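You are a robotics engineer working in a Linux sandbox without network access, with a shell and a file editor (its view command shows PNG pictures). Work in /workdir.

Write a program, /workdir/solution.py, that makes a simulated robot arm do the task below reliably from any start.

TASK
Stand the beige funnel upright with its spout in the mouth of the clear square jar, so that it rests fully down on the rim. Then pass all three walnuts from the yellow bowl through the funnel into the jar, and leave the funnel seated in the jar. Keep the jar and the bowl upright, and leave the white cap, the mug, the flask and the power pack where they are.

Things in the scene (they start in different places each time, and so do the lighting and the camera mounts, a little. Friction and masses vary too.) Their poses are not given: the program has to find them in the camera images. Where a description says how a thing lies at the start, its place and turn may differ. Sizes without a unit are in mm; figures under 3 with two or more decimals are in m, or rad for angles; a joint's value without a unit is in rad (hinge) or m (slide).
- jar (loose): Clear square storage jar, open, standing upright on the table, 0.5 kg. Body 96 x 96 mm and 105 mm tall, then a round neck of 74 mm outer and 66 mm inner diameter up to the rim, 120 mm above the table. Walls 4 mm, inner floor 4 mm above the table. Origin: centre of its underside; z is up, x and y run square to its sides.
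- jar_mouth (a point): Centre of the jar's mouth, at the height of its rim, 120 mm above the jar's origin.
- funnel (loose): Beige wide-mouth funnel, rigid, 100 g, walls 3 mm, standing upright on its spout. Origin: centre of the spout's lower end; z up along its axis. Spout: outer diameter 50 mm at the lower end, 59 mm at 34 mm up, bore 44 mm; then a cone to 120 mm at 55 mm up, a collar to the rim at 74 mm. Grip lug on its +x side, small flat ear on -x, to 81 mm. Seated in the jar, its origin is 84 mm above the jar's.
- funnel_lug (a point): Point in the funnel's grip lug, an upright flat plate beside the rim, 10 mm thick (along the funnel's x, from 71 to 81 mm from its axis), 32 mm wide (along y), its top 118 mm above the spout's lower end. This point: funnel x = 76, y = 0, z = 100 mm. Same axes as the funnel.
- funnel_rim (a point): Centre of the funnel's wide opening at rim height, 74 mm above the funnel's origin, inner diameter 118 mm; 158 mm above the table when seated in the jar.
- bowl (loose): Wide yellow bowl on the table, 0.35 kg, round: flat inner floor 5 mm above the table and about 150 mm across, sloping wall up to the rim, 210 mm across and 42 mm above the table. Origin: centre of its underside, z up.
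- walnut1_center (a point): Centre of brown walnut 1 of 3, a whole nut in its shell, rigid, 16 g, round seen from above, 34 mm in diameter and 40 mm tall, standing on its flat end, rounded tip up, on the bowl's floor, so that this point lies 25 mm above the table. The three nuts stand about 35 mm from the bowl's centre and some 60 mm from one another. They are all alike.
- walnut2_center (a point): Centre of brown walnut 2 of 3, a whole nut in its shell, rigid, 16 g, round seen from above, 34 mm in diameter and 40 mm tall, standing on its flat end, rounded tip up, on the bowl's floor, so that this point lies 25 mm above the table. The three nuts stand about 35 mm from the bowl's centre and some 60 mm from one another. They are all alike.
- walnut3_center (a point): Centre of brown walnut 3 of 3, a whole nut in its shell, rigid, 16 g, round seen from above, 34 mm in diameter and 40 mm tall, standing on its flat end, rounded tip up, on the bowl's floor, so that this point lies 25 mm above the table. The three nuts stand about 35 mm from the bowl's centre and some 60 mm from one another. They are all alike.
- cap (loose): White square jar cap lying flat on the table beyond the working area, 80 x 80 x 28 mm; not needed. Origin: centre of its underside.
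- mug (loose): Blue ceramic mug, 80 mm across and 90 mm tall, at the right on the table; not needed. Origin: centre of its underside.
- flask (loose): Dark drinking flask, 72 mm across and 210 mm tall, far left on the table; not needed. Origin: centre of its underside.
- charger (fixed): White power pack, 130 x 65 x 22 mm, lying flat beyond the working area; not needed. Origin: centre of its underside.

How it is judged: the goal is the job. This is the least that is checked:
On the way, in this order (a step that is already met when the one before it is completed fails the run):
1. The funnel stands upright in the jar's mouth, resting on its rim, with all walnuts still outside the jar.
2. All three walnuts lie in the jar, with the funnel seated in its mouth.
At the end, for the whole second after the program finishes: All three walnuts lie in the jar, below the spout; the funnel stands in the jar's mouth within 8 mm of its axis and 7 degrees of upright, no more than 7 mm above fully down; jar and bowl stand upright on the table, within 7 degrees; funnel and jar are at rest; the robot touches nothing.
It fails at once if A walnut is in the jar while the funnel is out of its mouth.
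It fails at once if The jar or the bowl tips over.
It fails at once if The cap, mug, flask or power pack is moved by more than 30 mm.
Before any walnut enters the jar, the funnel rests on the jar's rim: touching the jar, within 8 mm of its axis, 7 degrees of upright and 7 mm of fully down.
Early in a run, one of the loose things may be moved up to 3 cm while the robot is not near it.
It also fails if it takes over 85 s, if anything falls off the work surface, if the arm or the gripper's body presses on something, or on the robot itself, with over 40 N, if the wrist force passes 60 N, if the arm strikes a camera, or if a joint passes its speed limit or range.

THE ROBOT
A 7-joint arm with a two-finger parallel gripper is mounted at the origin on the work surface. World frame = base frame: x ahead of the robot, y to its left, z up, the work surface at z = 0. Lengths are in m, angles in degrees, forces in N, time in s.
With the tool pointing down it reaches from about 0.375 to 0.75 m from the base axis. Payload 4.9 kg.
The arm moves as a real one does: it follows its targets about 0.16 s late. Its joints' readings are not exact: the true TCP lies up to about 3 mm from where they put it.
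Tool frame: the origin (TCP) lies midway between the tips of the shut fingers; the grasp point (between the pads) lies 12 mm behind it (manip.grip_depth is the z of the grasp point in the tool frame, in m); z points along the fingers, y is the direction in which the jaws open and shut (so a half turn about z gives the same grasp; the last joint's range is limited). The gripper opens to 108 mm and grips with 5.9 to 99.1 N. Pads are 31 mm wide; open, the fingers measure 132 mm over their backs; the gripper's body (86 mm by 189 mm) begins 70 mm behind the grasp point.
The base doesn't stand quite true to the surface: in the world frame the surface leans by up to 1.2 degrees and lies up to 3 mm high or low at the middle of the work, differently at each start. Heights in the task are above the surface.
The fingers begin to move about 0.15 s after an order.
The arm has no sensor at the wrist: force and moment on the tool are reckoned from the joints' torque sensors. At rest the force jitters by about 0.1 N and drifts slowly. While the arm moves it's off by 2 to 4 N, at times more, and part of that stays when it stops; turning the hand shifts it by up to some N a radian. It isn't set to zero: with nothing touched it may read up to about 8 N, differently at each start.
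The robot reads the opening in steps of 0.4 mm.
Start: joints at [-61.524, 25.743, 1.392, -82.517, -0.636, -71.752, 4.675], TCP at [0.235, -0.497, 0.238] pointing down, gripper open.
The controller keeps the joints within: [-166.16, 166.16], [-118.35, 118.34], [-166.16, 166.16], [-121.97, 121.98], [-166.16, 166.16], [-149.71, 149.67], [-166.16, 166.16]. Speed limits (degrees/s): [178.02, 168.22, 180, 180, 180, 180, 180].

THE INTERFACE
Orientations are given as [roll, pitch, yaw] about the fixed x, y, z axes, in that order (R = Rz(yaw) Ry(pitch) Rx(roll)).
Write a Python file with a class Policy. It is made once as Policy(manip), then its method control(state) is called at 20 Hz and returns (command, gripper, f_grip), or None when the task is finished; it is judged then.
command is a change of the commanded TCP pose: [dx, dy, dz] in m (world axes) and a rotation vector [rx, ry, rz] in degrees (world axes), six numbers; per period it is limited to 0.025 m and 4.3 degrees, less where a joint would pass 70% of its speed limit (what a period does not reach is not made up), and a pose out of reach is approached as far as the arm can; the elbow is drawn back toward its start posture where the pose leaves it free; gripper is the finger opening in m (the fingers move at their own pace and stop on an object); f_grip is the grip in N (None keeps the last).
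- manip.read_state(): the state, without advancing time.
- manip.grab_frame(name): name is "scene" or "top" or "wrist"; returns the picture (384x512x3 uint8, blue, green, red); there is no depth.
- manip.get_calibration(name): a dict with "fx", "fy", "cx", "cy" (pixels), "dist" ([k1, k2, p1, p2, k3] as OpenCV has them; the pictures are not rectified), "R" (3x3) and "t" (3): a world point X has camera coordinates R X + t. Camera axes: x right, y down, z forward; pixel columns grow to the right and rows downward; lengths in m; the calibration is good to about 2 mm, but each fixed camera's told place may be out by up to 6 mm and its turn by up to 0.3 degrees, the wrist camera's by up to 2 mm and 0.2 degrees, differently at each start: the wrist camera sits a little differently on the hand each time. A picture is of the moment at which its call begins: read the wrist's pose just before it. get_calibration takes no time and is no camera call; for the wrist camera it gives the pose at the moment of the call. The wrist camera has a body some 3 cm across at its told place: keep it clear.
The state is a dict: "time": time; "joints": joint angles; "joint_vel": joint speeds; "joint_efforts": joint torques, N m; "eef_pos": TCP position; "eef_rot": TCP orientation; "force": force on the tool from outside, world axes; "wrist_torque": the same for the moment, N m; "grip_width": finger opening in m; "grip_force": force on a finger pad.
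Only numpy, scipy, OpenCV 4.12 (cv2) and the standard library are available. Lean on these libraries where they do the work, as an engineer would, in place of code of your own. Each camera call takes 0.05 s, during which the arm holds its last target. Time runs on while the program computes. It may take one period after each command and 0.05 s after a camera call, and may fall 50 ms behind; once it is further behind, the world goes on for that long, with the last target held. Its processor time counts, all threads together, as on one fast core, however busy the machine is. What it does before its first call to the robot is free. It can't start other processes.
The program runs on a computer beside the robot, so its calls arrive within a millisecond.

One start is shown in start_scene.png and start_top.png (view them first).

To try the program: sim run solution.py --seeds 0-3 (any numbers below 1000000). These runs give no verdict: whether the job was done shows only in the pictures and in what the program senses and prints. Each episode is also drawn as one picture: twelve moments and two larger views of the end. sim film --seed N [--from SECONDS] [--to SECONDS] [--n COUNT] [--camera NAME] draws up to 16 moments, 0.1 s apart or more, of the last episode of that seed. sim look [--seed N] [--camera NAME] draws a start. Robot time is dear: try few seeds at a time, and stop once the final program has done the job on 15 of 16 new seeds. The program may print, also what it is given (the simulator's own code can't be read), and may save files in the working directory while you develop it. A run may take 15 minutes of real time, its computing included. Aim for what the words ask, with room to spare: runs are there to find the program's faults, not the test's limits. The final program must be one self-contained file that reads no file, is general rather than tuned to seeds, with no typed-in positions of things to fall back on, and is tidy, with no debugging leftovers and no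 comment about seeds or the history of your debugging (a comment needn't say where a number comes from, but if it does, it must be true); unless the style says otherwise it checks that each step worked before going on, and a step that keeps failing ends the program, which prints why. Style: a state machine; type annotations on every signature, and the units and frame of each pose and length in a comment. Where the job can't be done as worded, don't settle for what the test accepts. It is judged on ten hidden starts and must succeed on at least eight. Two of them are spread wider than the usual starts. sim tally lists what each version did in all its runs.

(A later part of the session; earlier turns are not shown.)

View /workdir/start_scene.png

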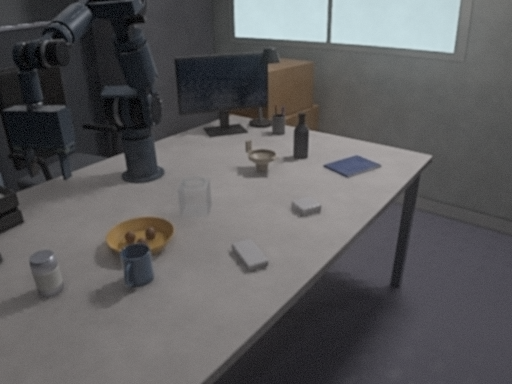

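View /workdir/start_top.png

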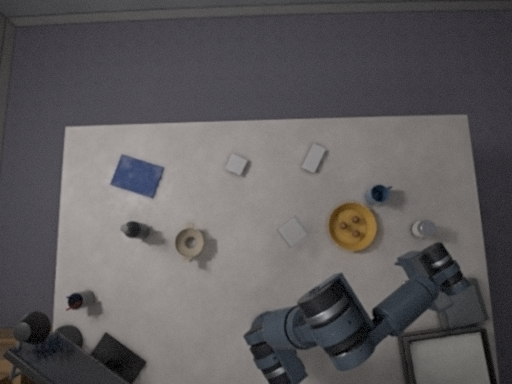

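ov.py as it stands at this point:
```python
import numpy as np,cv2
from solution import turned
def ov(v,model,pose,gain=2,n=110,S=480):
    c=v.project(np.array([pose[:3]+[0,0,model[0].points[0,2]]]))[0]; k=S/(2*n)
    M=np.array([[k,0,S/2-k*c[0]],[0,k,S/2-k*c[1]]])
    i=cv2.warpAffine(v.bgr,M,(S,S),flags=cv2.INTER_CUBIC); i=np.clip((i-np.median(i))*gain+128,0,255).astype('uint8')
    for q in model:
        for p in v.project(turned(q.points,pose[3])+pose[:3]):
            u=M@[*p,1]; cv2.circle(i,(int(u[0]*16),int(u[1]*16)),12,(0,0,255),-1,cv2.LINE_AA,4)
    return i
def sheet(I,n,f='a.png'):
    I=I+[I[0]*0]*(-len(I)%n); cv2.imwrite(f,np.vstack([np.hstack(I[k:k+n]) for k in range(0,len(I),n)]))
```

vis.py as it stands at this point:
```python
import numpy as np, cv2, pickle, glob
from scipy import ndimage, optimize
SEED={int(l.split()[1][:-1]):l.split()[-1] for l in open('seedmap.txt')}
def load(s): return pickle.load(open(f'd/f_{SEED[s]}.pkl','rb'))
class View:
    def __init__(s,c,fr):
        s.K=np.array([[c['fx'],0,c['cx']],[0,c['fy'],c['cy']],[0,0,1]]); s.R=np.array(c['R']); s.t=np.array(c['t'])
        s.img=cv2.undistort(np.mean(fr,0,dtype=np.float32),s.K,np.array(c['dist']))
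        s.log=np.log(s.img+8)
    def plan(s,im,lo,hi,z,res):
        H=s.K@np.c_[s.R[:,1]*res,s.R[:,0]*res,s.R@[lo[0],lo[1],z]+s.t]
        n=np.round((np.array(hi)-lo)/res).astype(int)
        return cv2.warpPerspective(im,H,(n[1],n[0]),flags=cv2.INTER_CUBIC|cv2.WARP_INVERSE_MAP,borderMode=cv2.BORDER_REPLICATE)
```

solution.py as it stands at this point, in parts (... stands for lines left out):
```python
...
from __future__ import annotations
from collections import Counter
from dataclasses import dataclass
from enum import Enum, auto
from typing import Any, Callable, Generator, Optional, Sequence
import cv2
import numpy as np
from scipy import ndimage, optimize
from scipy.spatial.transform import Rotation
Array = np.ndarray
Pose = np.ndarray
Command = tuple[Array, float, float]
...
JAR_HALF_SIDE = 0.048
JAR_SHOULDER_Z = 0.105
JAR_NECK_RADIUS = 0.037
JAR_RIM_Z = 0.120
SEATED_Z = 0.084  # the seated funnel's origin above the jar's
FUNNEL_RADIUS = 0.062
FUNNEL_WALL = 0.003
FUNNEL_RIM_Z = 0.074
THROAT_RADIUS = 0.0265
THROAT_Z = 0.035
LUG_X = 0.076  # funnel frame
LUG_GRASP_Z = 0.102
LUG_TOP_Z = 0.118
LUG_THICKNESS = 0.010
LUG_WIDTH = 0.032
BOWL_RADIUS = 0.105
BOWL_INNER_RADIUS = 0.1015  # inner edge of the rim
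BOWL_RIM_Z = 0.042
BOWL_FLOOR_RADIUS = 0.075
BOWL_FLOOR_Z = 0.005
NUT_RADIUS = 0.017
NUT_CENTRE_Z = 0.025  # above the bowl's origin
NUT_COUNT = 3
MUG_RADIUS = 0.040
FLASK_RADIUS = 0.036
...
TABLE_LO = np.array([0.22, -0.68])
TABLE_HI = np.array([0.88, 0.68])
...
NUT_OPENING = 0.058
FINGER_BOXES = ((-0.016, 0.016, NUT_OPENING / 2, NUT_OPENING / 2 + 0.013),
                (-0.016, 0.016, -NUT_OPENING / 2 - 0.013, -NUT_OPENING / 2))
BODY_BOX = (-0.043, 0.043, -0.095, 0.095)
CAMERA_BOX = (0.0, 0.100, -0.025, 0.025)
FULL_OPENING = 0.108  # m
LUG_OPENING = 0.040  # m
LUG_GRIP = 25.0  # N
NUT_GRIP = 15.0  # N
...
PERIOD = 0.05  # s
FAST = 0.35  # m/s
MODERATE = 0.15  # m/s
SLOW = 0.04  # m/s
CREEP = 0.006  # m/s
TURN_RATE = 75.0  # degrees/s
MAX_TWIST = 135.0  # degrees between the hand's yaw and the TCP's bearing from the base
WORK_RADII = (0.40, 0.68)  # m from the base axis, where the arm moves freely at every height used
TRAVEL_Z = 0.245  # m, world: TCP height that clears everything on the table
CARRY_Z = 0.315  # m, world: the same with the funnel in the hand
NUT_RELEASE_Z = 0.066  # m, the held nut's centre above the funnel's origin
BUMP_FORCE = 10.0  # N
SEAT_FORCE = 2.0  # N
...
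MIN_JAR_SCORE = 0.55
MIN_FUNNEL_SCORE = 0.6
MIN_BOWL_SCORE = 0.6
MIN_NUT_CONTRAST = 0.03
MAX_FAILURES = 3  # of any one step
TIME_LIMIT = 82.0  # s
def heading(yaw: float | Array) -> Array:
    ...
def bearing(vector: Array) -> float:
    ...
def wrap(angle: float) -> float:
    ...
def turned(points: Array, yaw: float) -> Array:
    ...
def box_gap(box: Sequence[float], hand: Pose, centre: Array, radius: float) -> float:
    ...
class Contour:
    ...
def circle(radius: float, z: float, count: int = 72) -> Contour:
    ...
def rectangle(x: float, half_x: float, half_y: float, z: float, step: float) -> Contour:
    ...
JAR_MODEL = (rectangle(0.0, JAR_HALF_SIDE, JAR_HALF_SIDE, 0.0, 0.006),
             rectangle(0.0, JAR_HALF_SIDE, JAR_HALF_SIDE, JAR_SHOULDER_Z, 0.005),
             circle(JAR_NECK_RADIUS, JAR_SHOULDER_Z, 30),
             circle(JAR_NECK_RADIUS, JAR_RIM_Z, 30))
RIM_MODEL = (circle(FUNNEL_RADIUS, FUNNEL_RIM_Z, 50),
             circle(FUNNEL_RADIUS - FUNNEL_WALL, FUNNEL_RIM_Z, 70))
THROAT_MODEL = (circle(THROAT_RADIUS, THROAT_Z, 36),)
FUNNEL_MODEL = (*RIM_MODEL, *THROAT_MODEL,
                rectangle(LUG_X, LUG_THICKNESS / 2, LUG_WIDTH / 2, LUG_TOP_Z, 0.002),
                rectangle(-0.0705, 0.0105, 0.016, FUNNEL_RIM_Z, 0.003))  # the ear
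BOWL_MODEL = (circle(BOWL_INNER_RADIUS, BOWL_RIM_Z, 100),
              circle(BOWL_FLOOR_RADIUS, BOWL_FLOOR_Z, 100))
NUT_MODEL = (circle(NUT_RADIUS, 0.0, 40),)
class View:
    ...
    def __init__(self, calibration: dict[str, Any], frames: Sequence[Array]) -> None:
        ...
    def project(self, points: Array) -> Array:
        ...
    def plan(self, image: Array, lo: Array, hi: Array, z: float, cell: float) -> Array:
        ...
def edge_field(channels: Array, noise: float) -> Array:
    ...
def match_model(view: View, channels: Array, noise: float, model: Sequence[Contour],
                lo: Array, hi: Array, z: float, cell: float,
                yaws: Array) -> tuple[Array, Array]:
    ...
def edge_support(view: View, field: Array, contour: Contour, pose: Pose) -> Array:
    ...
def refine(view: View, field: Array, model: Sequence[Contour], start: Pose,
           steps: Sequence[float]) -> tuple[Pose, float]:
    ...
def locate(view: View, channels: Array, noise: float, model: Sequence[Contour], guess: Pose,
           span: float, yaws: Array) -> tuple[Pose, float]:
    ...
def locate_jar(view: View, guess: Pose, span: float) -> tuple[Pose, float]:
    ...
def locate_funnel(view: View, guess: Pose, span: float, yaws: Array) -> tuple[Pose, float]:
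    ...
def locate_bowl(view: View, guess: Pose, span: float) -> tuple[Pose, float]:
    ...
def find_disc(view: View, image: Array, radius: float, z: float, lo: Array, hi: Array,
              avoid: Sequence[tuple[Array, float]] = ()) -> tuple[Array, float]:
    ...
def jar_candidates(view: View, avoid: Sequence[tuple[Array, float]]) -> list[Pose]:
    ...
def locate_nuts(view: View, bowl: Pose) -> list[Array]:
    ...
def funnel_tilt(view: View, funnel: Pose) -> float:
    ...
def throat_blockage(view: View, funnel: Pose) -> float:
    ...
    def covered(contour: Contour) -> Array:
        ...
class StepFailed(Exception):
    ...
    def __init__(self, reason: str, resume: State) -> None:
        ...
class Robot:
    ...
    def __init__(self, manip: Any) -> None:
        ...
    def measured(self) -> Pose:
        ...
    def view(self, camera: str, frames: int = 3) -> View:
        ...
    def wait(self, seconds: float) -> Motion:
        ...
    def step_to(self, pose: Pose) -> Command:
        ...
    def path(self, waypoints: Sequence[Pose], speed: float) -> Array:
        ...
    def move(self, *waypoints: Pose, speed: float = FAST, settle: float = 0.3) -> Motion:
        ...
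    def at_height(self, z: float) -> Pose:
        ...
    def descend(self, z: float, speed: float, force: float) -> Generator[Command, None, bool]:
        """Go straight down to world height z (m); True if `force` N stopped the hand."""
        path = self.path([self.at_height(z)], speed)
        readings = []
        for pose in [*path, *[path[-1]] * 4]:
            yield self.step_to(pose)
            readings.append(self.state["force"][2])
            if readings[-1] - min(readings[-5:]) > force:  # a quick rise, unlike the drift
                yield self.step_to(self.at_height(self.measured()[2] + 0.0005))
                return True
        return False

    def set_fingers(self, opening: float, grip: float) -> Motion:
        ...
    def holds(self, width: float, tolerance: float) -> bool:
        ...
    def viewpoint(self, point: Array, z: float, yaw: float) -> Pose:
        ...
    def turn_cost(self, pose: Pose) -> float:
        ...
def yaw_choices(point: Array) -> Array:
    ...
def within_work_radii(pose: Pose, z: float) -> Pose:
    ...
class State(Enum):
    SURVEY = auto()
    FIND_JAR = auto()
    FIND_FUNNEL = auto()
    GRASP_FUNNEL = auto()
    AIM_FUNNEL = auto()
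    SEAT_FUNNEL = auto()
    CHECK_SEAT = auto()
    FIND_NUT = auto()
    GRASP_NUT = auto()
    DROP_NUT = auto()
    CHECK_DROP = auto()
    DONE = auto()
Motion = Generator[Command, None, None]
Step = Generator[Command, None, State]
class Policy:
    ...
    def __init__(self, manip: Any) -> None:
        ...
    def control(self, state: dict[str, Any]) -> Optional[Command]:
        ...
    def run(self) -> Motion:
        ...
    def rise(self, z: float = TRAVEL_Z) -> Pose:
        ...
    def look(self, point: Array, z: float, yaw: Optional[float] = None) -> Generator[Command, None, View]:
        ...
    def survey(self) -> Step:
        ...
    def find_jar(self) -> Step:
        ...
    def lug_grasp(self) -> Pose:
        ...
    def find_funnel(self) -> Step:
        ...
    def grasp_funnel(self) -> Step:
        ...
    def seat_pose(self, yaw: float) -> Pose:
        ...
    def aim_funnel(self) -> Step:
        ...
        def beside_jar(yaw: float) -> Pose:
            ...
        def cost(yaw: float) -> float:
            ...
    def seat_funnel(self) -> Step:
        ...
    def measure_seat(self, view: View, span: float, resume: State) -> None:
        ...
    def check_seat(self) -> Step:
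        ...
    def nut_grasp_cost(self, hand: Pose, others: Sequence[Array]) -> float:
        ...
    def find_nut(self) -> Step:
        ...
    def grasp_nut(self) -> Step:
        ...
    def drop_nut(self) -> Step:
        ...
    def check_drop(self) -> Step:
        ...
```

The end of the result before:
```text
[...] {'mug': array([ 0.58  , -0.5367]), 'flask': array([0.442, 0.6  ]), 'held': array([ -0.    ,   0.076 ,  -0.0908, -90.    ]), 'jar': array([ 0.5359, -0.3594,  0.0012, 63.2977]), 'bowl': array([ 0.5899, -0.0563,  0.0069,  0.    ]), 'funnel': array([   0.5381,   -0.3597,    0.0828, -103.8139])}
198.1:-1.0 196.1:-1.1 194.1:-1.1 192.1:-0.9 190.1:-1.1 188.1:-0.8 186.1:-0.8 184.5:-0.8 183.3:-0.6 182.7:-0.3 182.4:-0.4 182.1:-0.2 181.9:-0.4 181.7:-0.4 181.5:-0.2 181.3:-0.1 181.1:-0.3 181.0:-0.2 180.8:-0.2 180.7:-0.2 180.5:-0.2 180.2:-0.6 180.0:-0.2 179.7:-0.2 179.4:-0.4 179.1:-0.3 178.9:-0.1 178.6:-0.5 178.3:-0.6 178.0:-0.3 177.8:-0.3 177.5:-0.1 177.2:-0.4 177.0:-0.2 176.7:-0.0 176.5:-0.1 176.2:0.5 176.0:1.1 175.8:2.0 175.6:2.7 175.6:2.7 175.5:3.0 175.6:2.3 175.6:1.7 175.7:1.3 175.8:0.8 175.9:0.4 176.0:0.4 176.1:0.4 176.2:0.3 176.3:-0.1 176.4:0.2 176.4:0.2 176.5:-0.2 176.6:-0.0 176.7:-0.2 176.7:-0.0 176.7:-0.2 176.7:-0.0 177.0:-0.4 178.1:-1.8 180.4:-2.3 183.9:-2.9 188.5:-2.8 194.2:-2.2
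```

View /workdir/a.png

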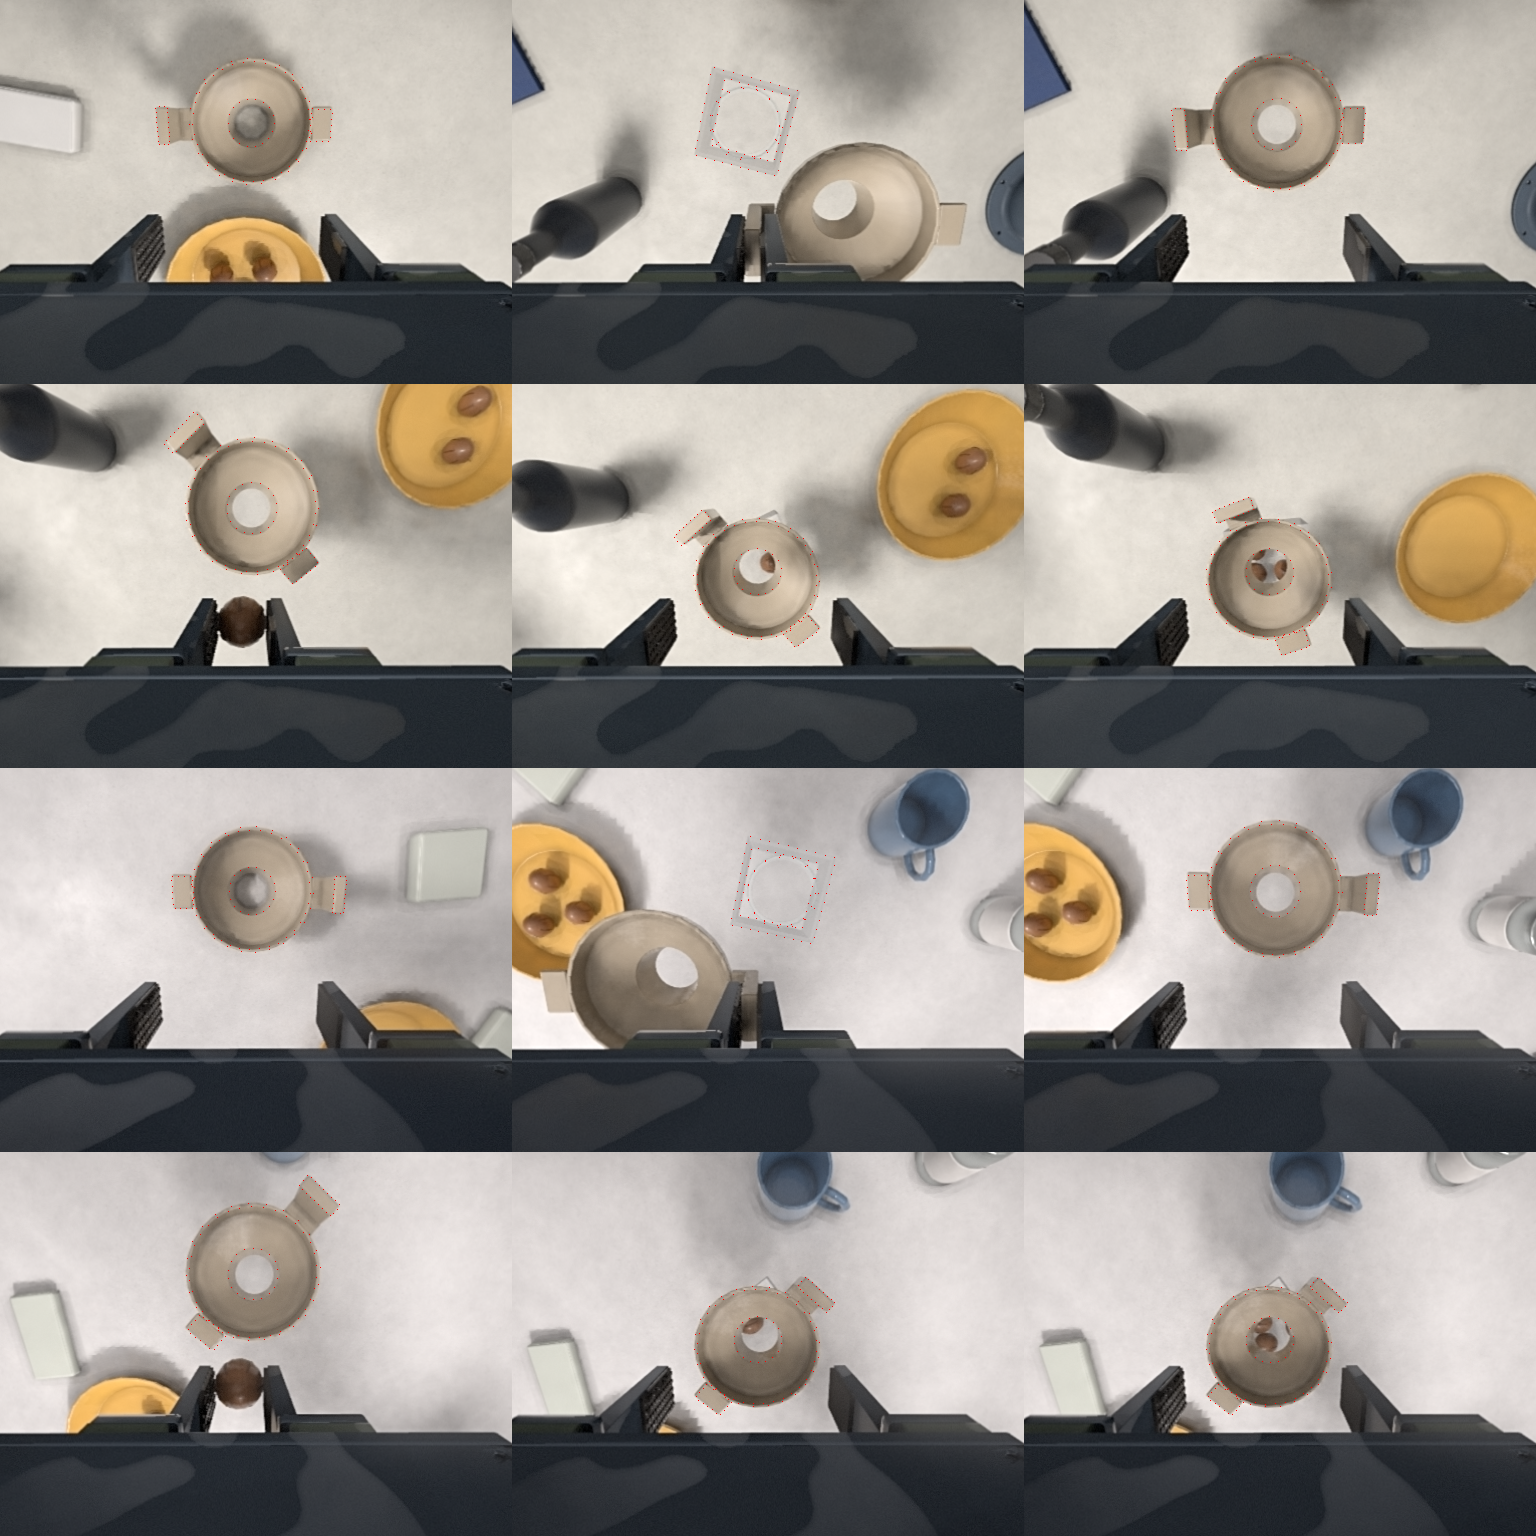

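```bash
cd /workdir; cat > t5.py <<'E'
from solution import *
from ov import *
from vis import load
np.set_printoptions(precision=3,suppress=True,linewidth=200)
I=[]
for s in range(24):
    v=View(*load(s)['top'])
    w=v.warmth-np.median(v.plan(v.warmth,TABLE_LO,TABLE_HI,0,0.01))
    b,cb=find_disc(v,np.maximum(w,0),BOWL_RADIUS,.04,TABLE_LO,TABLE_HI)
    f,cf=find_disc(v,np.clip(w,0,.2),FUNNEL_RADIUS,.07,TABLE_LO,TABLE_HI,[(b,.15)])
    m,cm=find_disc(v,np.maximum(-w,0),MUG_RADIUS,.07,TABLE_LO,TABLE_HI*[1,0])
    k,ck=find_disc(v,-v.light-2*np.abs(w),FLASK_RADIUS,.13,TABLE_LO*[1,0],TABLE_HI,[(b,.12),(f,.08)])
    J=jar_candidates(v,[(b,.14),(f,.1),(m,.08),(k,.08)])
    p,sc=locate_funnel(v,np.r_[f,0,0],.012,np.arange(0,360,5.))
    lug=p[:2]+heading(p[3])*.076
    print(s,'yaw %4.0f rel %4.0f  lug r %.3f flask gap %.3f'%(wrap(p[3]),wrap(p[3]-bearing(p)),np.linalg.norm(lug),box_gap(BODY_BOX,np.r_[lug,0,p[3]+90],k,.02)),'r',np.linalg.norm([f,b,J[0][:2]],axis=1),'b-j %.3f b-mug %.3f'%(np.linalg.norm(b-J[0][:2]),np.linalg.norm(b-m)),J[0][:2],k)
    I.append(ov(v,FUNNEL_MODEL[3:4],p,n=28,S=260))
sheet(I,6)
E
python3 t5.py
```

View /workdir/a.png

```text
0 yaw   -9 rel   10  lug r 0.589 flask gap 0.625 r [0.512 0.539 0.479] b-j 0.283 b-mug 0.589 [0.38  0.292] [0.415 0.519]
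1 yaw  -32 rel  -58  lug r 0.672 flask gap 0.289 r [0.624 0.59  0.638] b-j 0.309 b-mug 0.489 [ 0.532 -0.352] [0.442 0.6  ]
2 yaw -152 rel -122  lug r 0.592 flask gap 0.816 r [0.624 0.587 0.597] b-j 0.330 b-mug 0.855 [ 0.596 -0.04 ] [0.427 0.561]
3 yaw -129 rel -162  lug r 0.510 flask gap 0.182 r [0.575 0.5   0.561] b-j 0.209 b-mug 0.435 [ 0.464 -0.316] [0.454 0.567]
4 yaw  133 rel  173  lug r 0.507 flask gap 0.744 r [0.585 0.595 0.537] b-j 0.214 b-mug 0.733 [ 0.536 -0.036] [0.454 0.543]
5 yaw -159 rel -160  lug r 0.552 flask gap 0.472 r [0.624 0.633 0.429] b-j 0.543 b-mug 0.189 [0.38 0.2 ] [0.445 0.522]
6 yaw  152 rel  145  lug r 0.559 flask gap 0.329 r [0.621 0.508 0.48 ] b-j 0.527 b-mug 0.372 [0.372 0.304] [0.415 0.543]
7 yaw  -26 rel   -3  lug r 0.619 flask gap 0.684 r [0.538 0.506 0.584] b-j 0.236 b-mug 0.580 [0.512 0.28 ] [0.409 0.534]
8 yaw   45 rel   11  lug r 0.583 flask gap 0.159 r [0.507 0.577 0.468] b-j 0.302 b-mug 0.251 [0.468 0.012] [0.391 0.567]
9 yaw  172 rel -152  lug r 0.503 flask gap 0.789 r [0.573 0.596 0.609] b-j 0.403 b-mug 0.481 [0.516 0.324] [0.391 0.537]
10 yaw  144 rel  179  lug r 0.495 flask gap 0.750 r [0.573 0.54  0.56 ] b-j 0.390 b-mug 0.525 [0.412 0.38 ] [0.418 0.579]
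11 yaw  175 rel  145  lug r 0.636 flask gap 0.089 r [0.693 0.503 0.482] b-j 0.352 b-mug 0.289 [0.48  0.044] [0.442 0.51 ]
12 yaw  119 rel  142  lug r 0.562 flask gap 0.634 r [0.617 0.562 0.661] b-j 0.221 b-mug 0.541 [0.608 0.26 ] [0.445 0.576]
13 yaw  -92 rel  -59  lug r 0.474 flask gap 0.750 r [0.428 0.625 0.566] b-j 0.333 b-mug 0.577 [0.464 0.324] [0.4   0.555]
14 yaw  127 rel  102  lug r 0.559 flask gap 0.104 r [0.567 0.598 0.646] b-j 0.337 b-mug 0.581 [ 0.576 -0.292] [0.445 0.531]
15 yaw   34 rel    9  lug r 0.558 flask gap 0.279 r [0.481 0.648 0.633] b-j 0.362 b-mug 0.223 [0.632 0.036] [0.415 0.597]
16 yaw  113 rel  140  lug r 0.501 flask gap 0.651 r [0.555 0.46  0.546] b-j 0.277 b-mug 0.521 [0.48 0.26] [0.388 0.582]
17 yaw  -78 rel -108  lug r 0.416 flask gap 0.298 r [0.432 0.487 0.6  ] b-j 0.308 b-mug 0.321 [ 0.6   -0.016] [0.4   0.561]
18 yaw  -74 rel -104  lug r 0.598 flask gap 0.240 r [0.613 0.596 0.443] b-j 0.460 b-mug 0.193 [0.436 0.076] [0.415 0.57 ]
19 yaw -103 rel -150  lug r 0.471 flask gap 0.148 r [0.535 0.53  0.592] b-j 0.232 b-mug 0.458 [ 0.524 -0.276] [0.418 0.573]
20 yaw -114 rel -147  lug r 0.504 flask gap 0.160 r [0.567 0.587 0.451] b-j 0.316 b-mug 0.199 [ 0.448 -0.048] [0.4   0.516]
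21 yaw  -27 rel  -26  lug r 0.650 flask gap 0.527 r [0.58  0.456 0.579] b-j 0.574 b-mug 0.324 [0.472 0.336] [0.448 0.567]
22 yaw  122 rel  121  lug r 0.599 flask gap 0.368 r [0.636 0.549 0.505] b-j 0.580 b-mug 0.326 [0.38  0.332] [0.418 0.528]
23 yaw  128 rel  149  lug r 0.546 flask gap 0.609 r [0.606 0.501 0.504] b-j 0.212 b-mug 0.697 [ 0.504 -0.02 ] [0.421 0.57 ]
```

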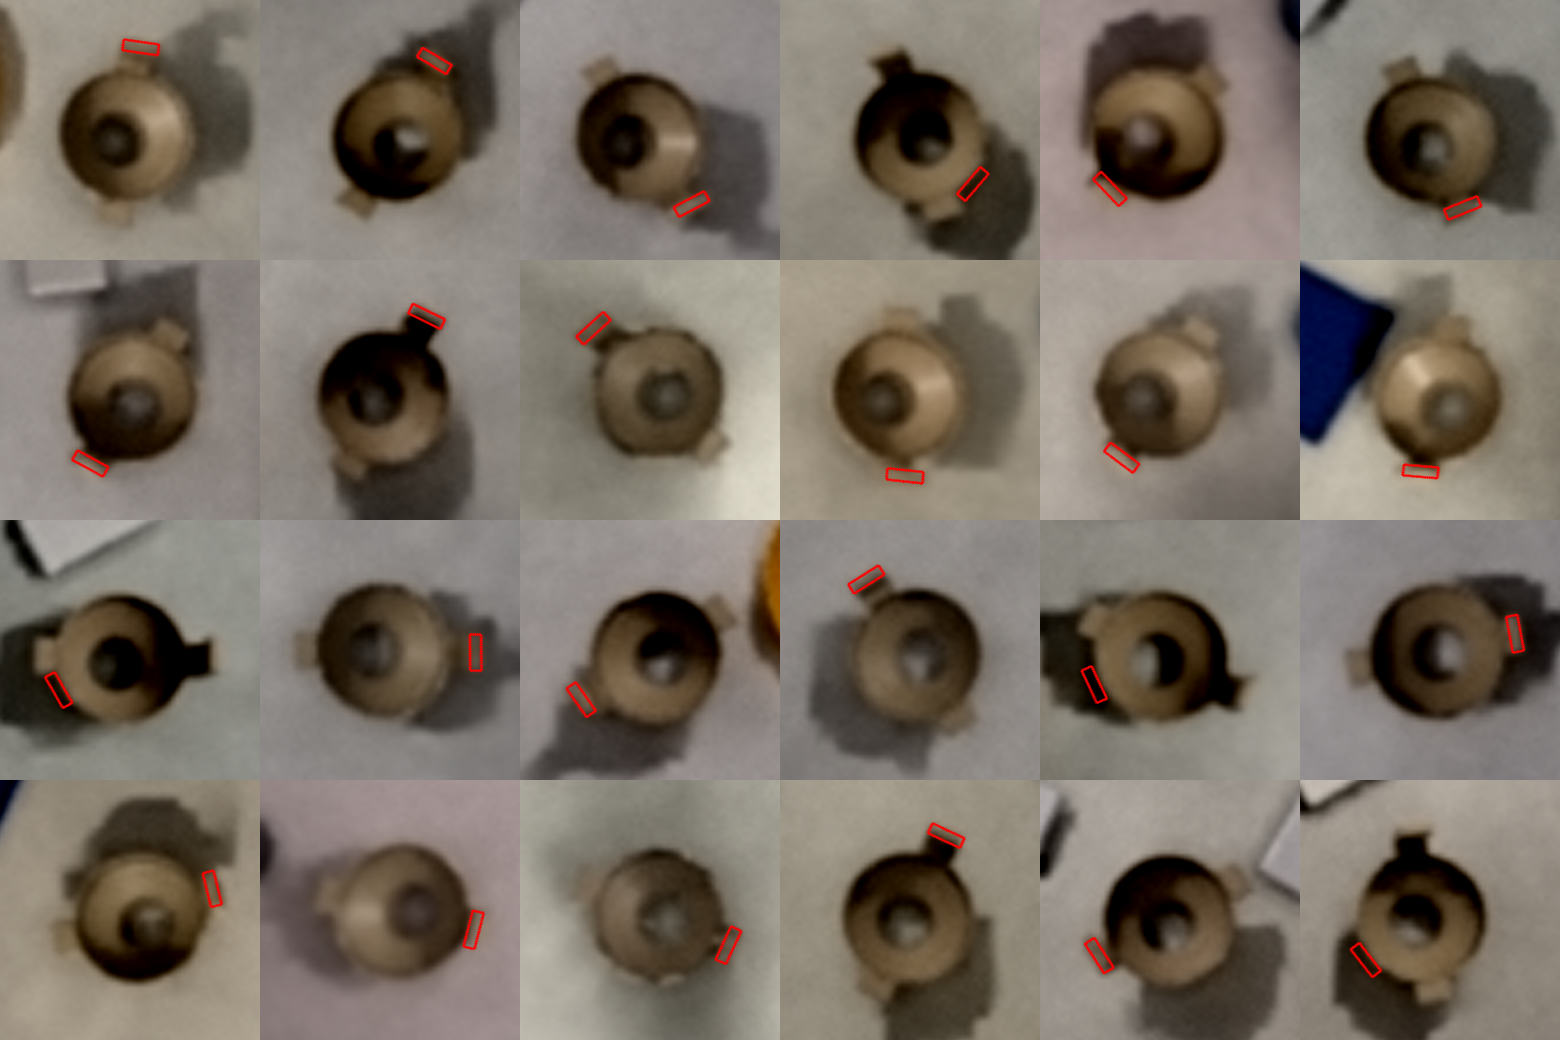

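```bash
cd /workdir; python3 - <<'E'
s=open('solution.py').read()
s=s.replace("BOWL_INNER_RADIUS = 0.1015","BOWL_INNER_RADIUS = 0.102").replace("BOWL_FLOOR_RADIUS = 0.075","BOWL_FLOOR_RADIUS = 0.0757")
s=s.replace("readings[-5:]","readings[-9:]")
open('solution.py','w').write(s)
E
cat > brief.py <<'E'
import sys,re
for l in sys.stdin:
    l=l.rstrip()
    if re.search('throat_blockage 0.0$|check_drop tcp|find_nut tcp|survey tcp|find_jar tcp|grasp_nut tcp',l): continue
    print(re.sub(r'(\d\.\d{4})\d+',r'\1',l).replace('array','').replace('  ',' ').replace('  ',' '))
E
cat solution.py dev_tail.py > dev.py; sim run dev.py --seeds 11,18,19,20 | python3 brief.py
```

```text
seed 11: ran (59.68 s, 0.62 s of it while the program computed)
 peaks (forces smoothed over 0.04 s; joint_speed as a share of its limit): {'wrist_N': 2.71, 'joint_speed': 0.4}
 printed:
 key 50146
  locate_jar (([ 0.4852, 0.0447, -0.0061, 77.595 ]), 1.6416)
 3.2 find_funnel tcp [0.4097 0.0445 0.2452 5.1606] w 0.1077 j [ 7. -107. -66. 9.]
  locate_funnel (([ 0.6142, 0.3161, -0.0081, 169.9523]), 1.0919)
  locate_funnel (([ 0.6156, 0.3169, -0.0072, 169.6812]), 1.1512)
 6.9 grasp_funnel tcp [ 0.5942 0.249 0.1826 79.9744] w 0.1077 j [ 37. -73. -72. -45.]
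 11.2 aim_funnel tcp [ 0.5409 0.3305 0.098 79.6787] w 0.0099 j [ 42. -78. -61. -41.]
  locate_jar (([ 0.4862, 0.0446, -0.0055, 77.2597]), 1.6507)
 13.8 seat_funnel tcp [ 0.4443 -0.0128 0.2402 45.2283] w 0.0099 j [ 15. -98. -66. -44.]
 20.1 check_seat tcp [ 0.4325 0.0984 0.2405 45.2754] w 0.0401 j [ 14. -99. -66. -29.]
  locate_funnel (([ 0.4852, 0.0449, 0.0761, 135.7691]), 1.1997)
  funnel_tilt 0.5972
  locate_bowl (([ 0.4028, -0.3015, 0.0012, 0. ]), 1.4926)
  locate_nuts [([ 0.4105, -0.2651, 0.0262]), ([ 0.4352, -0.3207, 0.0262]), ([ 0.3756, -0.3166, 0.0262])]
 26.0 drop_nut tcp [ 0.3755 -0.3166 0.0147 9.8725] w 0.0332 j [ 38. -105. -37. -51.]
  locate_funnel (([ 0.4846, 0.0455, 0.0763, 137.3437]), 1.1403)
  locate_funnel (([ 0.4845, 0.0454, 0.0774, 137.6303]), 1.1041)
  locate_bowl (([ 0.4022, -0.3005, 0.0007, 0. ]), 1.4707)
  locate_nuts [([ 0.4099, -0.2637, 0.0257]), ([ 0.4342, -0.3197, 0.0257])]
 38.3 drop_nut tcp [ 0.4341 -0.3197 0.0142 -41.3681] w 0.0332 j [ 41. -97. -41. 6.]
  locate_funnel (([ 0.4848, 0.0454, 0.0765, 135.9837]), 1.1117)
  locate_funnel (([ 0.4844, 0.0453, 0.0773, 137.5084]), 1.0915)
  locate_bowl (([ 0.4022, -0.3004, 0.0009, 0. ]), 1.4539)
  locate_nuts [([ 0.4097, -0.2638, 0.0259])]
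 50.9 drop_nut tcp [ 0.4096 -0.2638 0.0144 -82.7823] w 0.0332 j [ 38. -106. -37. 48.]
  locate_funnel (([ 0.4848, 0.0459, 0.0767, 137.4095]), 1.0892)
  locate_funnel (([ 0.4844, 0.0462, 0.0768, 137.5659]), 1.0422)
 Done: the funnel is seated and all walnuts have passed through it.
seed 18: ran (61.65 s, 0.65 s of it while the program computed)
 peaks (forces smoothed over 0.04 s; joint_speed as a share of its limit): {'wrist_N': 3.18, 'joint_speed': 0.4}
 printed:
 key 35076
  locate_jar (([ 0.4475, 0.0692, -0.0171, 7.4669]), 1.1152)
 3.5 find_funnel tcp [ 0.3833 0.1212 0.2453 -35.1826] w 0.1077 j [ 6. -108. -66. 60.]
  locate_funnel (([ 0.5214, 0.3076, -0.0005, 286.0371]), 1.2229)
  locate_funnel (([ 0.5215, 0.3077, -0. , 285.5655]), 1.1975)
 6.6 grasp_funnel tcp [ 0.4521 0.2955 0.1901 16.0449] w 0.1077 j [ 25. -92. -64. 27.]
 11.0 aim_funnel tcp [ 0.5421 0.2344 0.1054 15.5618] w 0.0099 j [ 37. -86. -57. 14.]
  locate_jar (([ 0.4451, 0.0708, -0.002 , 7.1787]), 1.1168)
 13.0 seat_funnel tcp [ 0.3849 0.1089 0.2295 -11.205 ] w 0.0099 j [ 10. -106. -63. 31.]
 18.9 check_seat tcp [ 0.4309 -0.0038 0.24 -11.2068] w 0.0401 j [ 13. -101. -66. 14.]
  locate_funnel (([ 0.4444, 0.0707, 0.0807, -99.7588]), 1.1971)
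  funnel_tilt 2.1135
  locate_bowl (([ 0.4493, -0.3861, 0.0022, 0. ]), 1.5001)
  locate_nuts [([ 0.4813, -0.3749, 0.0272]), ([ 0.423 , -0.3647, 0.0272]), ([ 0.4446, -0.4223, 0.0272])]
 25.4 drop_nut tcp [ 0.423 -0.3648 0.0157 -50.7673] w 0.0332 j [ 43. -94. -44. 12.]
  locate_funnel (([ 0.4453, 0.0698, 0.0814, -99.3532]), 1.0750)
  locate_funnel (([ 0.445 , 0.0697, 0.0826, -99.8669]), 1.0297)
  locate_bowl (([ 0.4492, -0.3865, 0.0016, 0. ]), 1.5219)
  locate_nuts [([ 0.4799, -0.3751, 0.0266]), ([ 0.444 , -0.4232, 0.0266])]
 38.4 drop_nut tcp [ 0.4799 -0.3753 0.0152 11.98 ] w 0.0332 j [ 47. -85. -49. -47.]
  locate_funnel (([ 0.4456, 0.0699, 0.0814, -98.9075]), 1.0512)
  locate_funnel (([ 0.4449, 0.0697, 0.0828, -99.6854]), 1.0664)
  locate_bowl (([ 0.4493, -0.3865, 0.0018, 0. ]), 1.5212)
  locate_nuts [([ 0.4439, -0.4229, 0.0268])]
 52.0 drop_nut tcp [ 0.4439 -0.4231 0.0154 -73.6193] w 0.0332 j [ 48. -83. -50. 31.]
  locate_funnel (([ 0.4454, 0.0711, 0.0818, -99.8179]), 1.2200)
  locate_funnel (([ 0.4445, 0.0719, 0.0809, -99.4828]), 1.2647)
 Done: the funnel is seated and all walnuts have passed through it.
seed 19: ran (58.26 s, 0.61 s of it while the program computed)
 peaks (forces smoothed over 0.04 s; joint_speed as a share of its limit): {'wrist_N': 3.43, 'joint_speed': 0.41}
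 printed:
 key 25143
  locate_jar (([ 0.4863, -0.284 , -0.0044, 57.248 ]), 1.4030)
 2.3 find_funnel tcp [ 0.465 -0.2379 0.2455 -27.8776] w 0.1077 j [ 20. -89. -71. 9.]
  locate_funnel (([ 0.356 , 0.3853, -0.0029, 258.1878]), 1.1193)
  locate_funnel (([ 0.3577, 0.3861, -0.0012, 258.3473]), 1.1325)
 7.0 grasp_funnel tcp [ 0.2898 0.4071 0.1882 -11.834 ] w 0.1077 j [ 21. -98. -61. 73.]
 11.4 aim_funnel tcp [ 0.3425 0.3116 0.1043 -11.6595] w 0.0099 j [ 26. -107. -47. 57.]
  locate_jar (([ 0.4869, -0.2848, -0.0047, 57.263 ]), 1.5569)
 14.6 seat_funnel tcp [ 0.5013 -0.2106 0.2414 -80.243 ] w 0.0099 j [ 29. -80. -72. 56.]
 21.0 check_seat tcp [ 0.4123 -0.2982 0.2409 -80.2837] w 0.0401 j [ 22. -89. -69. 48.]
  locate_funnel (([ 0.4857, -0.2862, 0.0763, -171.5912]), 1.2273)
  funnel_tilt 1.9144
  locate_bowl (([ 0.5235, -0.0533, 0.0016, 0. ]), 1.3906)
  locate_nuts [([ 0.4873, -0.0457, 0.0266]), ([ 0.5347, -0.0882, 0.0266]), ([ 0.5432, -0.0265, 0.0266])]
 27.0 drop_nut tcp [ 0.5346 -0.0883 0.0151 -64.3657] w 0.0332 j [ 41. -98. -41. 59.]
  locate_funnel (([ 0.4854, -0.2848, 0.0769, -170.9738]), 1.2357)
  locate_funnel (([ 0.4854, -0.2849, 0.0776, -170.7448]), 1.1676)
  locate_bowl (([ 0.5229, -0.0519, 0.0011, 0. ]), 1.4093)
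  locate_nuts [([ 0.4865, -0.0441, 0.0261]), ([ 0.5426, -0.0252, 0.0261])]
 38.3 drop_nut tcp [ 0.4867 -0.0443 0.0147 -5.1845] w 0.0332 j [ 36. -108. -36. 4.]
  locate_funnel (([ 0.4856, -0.2847, 0.0771, -171.2084]), 1.3347)
  locate_funnel (([ 0.4854, -0.2849, 0.0776, -171.3399]), 1.1841)
  locate_bowl (([ 0.5227, -0.0519, 0.0011, 0. ]), 1.4174)
  locate_nuts [([ 0.5425, -0.0248, 0.0261])]
 49.8 drop_nut tcp [ 0.5427 -0.025 0.0148 17.3816] w 0.0332 j [ 40. -99. -41. -14.]
  locate_funnel (([ 0.4853, -0.2846, 0.0769, -170.7891]), 1.2274)
  locate_funnel (([ 0.4851, -0.2848, 0.0774, -170.5047]), 1.0919)
 Done: the funnel is seated and all walnuts have passed through it.
seed 20: ran (59.15 s, 0.55 s of it while the program computed)
 peaks (forces smoothed over 0.04 s; joint_speed as a share of its limit): {'wrist_N': 2.63, 'joint_speed': 0.39}
 printed:
 key 11716
  locate_jar (([ 0.447 , -0.0426, -0.0003, 23.7949]), 1.6417)
 3.1 find_funnel tcp [ 0.4001 0.0027 0.2454 -41.1941] w 0.1077 j [ 6. -108. -66. 49.]
  locate_funnel (([ 0.4566, 0.3035, -0.0045, 66.7128]), 0.9160)
  locate_funnel (([ 0.4571, 0.3038, -0.0068, 247.2832]), 1.1332)
 6.3 grasp_funnel tcp [ 0.3958 0.338 0.1868 -23.3078] w 0.1077 j [ 23. -95. -62. 72.]
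 10.7 aim_funnel tcp [ 0.4279 0.2337 0.099 -22.7185] w 0.0099 j [ 28. -104. -48. 55.]
  locate_jar (([ 0.4473, -0.0425, -0.0002, 23.8255]), 1.6426)
 12.7 seat_funnel tcp [ 0.4174 0.0261 0.2463 -45.4263] w 0.0099 j [ 13. -101. -67. 52.]
 19.3 check_seat tcp [ 0.3936 -0.0959 0.2395 -45.4312] w 0.0401 j [ 11. -104. -65. 35.]
  locate_funnel (([ 0.4461, -0.0422, 0.081 , -133.9221]), 1.1497)
  funnel_tilt 0.6282
  locate_bowl (([ 0.458 , -0.3547, 0.0076, 0. ]), 1.5227)
  locate_nuts [([ 0.4497, -0.3236, 0.0326]), ([ 0.4909, -0.361 , 0.0326]), ([ 0.4366, -0.3832, 0.0326])]
 25.4 drop_nut tcp [ 0.4496 -0.3237 0.0214 -80.7463] w 0.0332 j [ 42. -95. -44. 47.]
  locate_funnel (([ 0.4466, -0.0427, 0.0817, -134.1859]), 1.1282)
  locate_funnel (([ 0.4466, -0.0415, 0.0809, -133.7814]), 1.1702)
  locate_bowl (([ 0.458 , -0.3555, 0.0082, 0. ]), 1.5009)
  locate_nuts [([ 0.4906, -0.3617, 0.0332]), ([ 0.4362, -0.3839, 0.0332])]
 37.4 drop_nut tcp [ 0.4361 -0.384  0.0219 -126.3553] w 0.0332 j [ 44. -90. -47. 88.]
  locate_funnel (([ 0.4468, -0.0428, 0.0821, -133.7686]), 1.0969)
  locate_funnel (([ 0.4466, -0.0415, 0.0809, -133.3015]), 1.1610)
  locate_bowl (([ 0.4579, -0.3553, 0.0082, 0. ]), 1.5125)
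  locate_nuts [([ 0.4901, -0.362 , 0.0332])]
 50.2 drop_nut tcp [ 0.4901 -0.362 0.0221 -51.4516] w 0.0332 j [ 45. -86. -49. 22.]
  locate_funnel (([ 0.4462, -0.042 , 0.0822, -132.223 ]), 1.0239)
  locate_funnel (([ 0.4457, -0.0426, 0.0823, -132.9567]), 0.9063)
 Done: the funnel is seated and all walnuts have passed through it.
seed 11 drawn, picture: /workdir/pics/film_35_11.png
seed 18 drawn, picture: /workdir/pics/film_35_18.png
seed 19 drawn, picture: /workdir/pics/film_35_19.png
seed 20 drawn, picture: /workdir/pics/film_35_20.png
4 run
```

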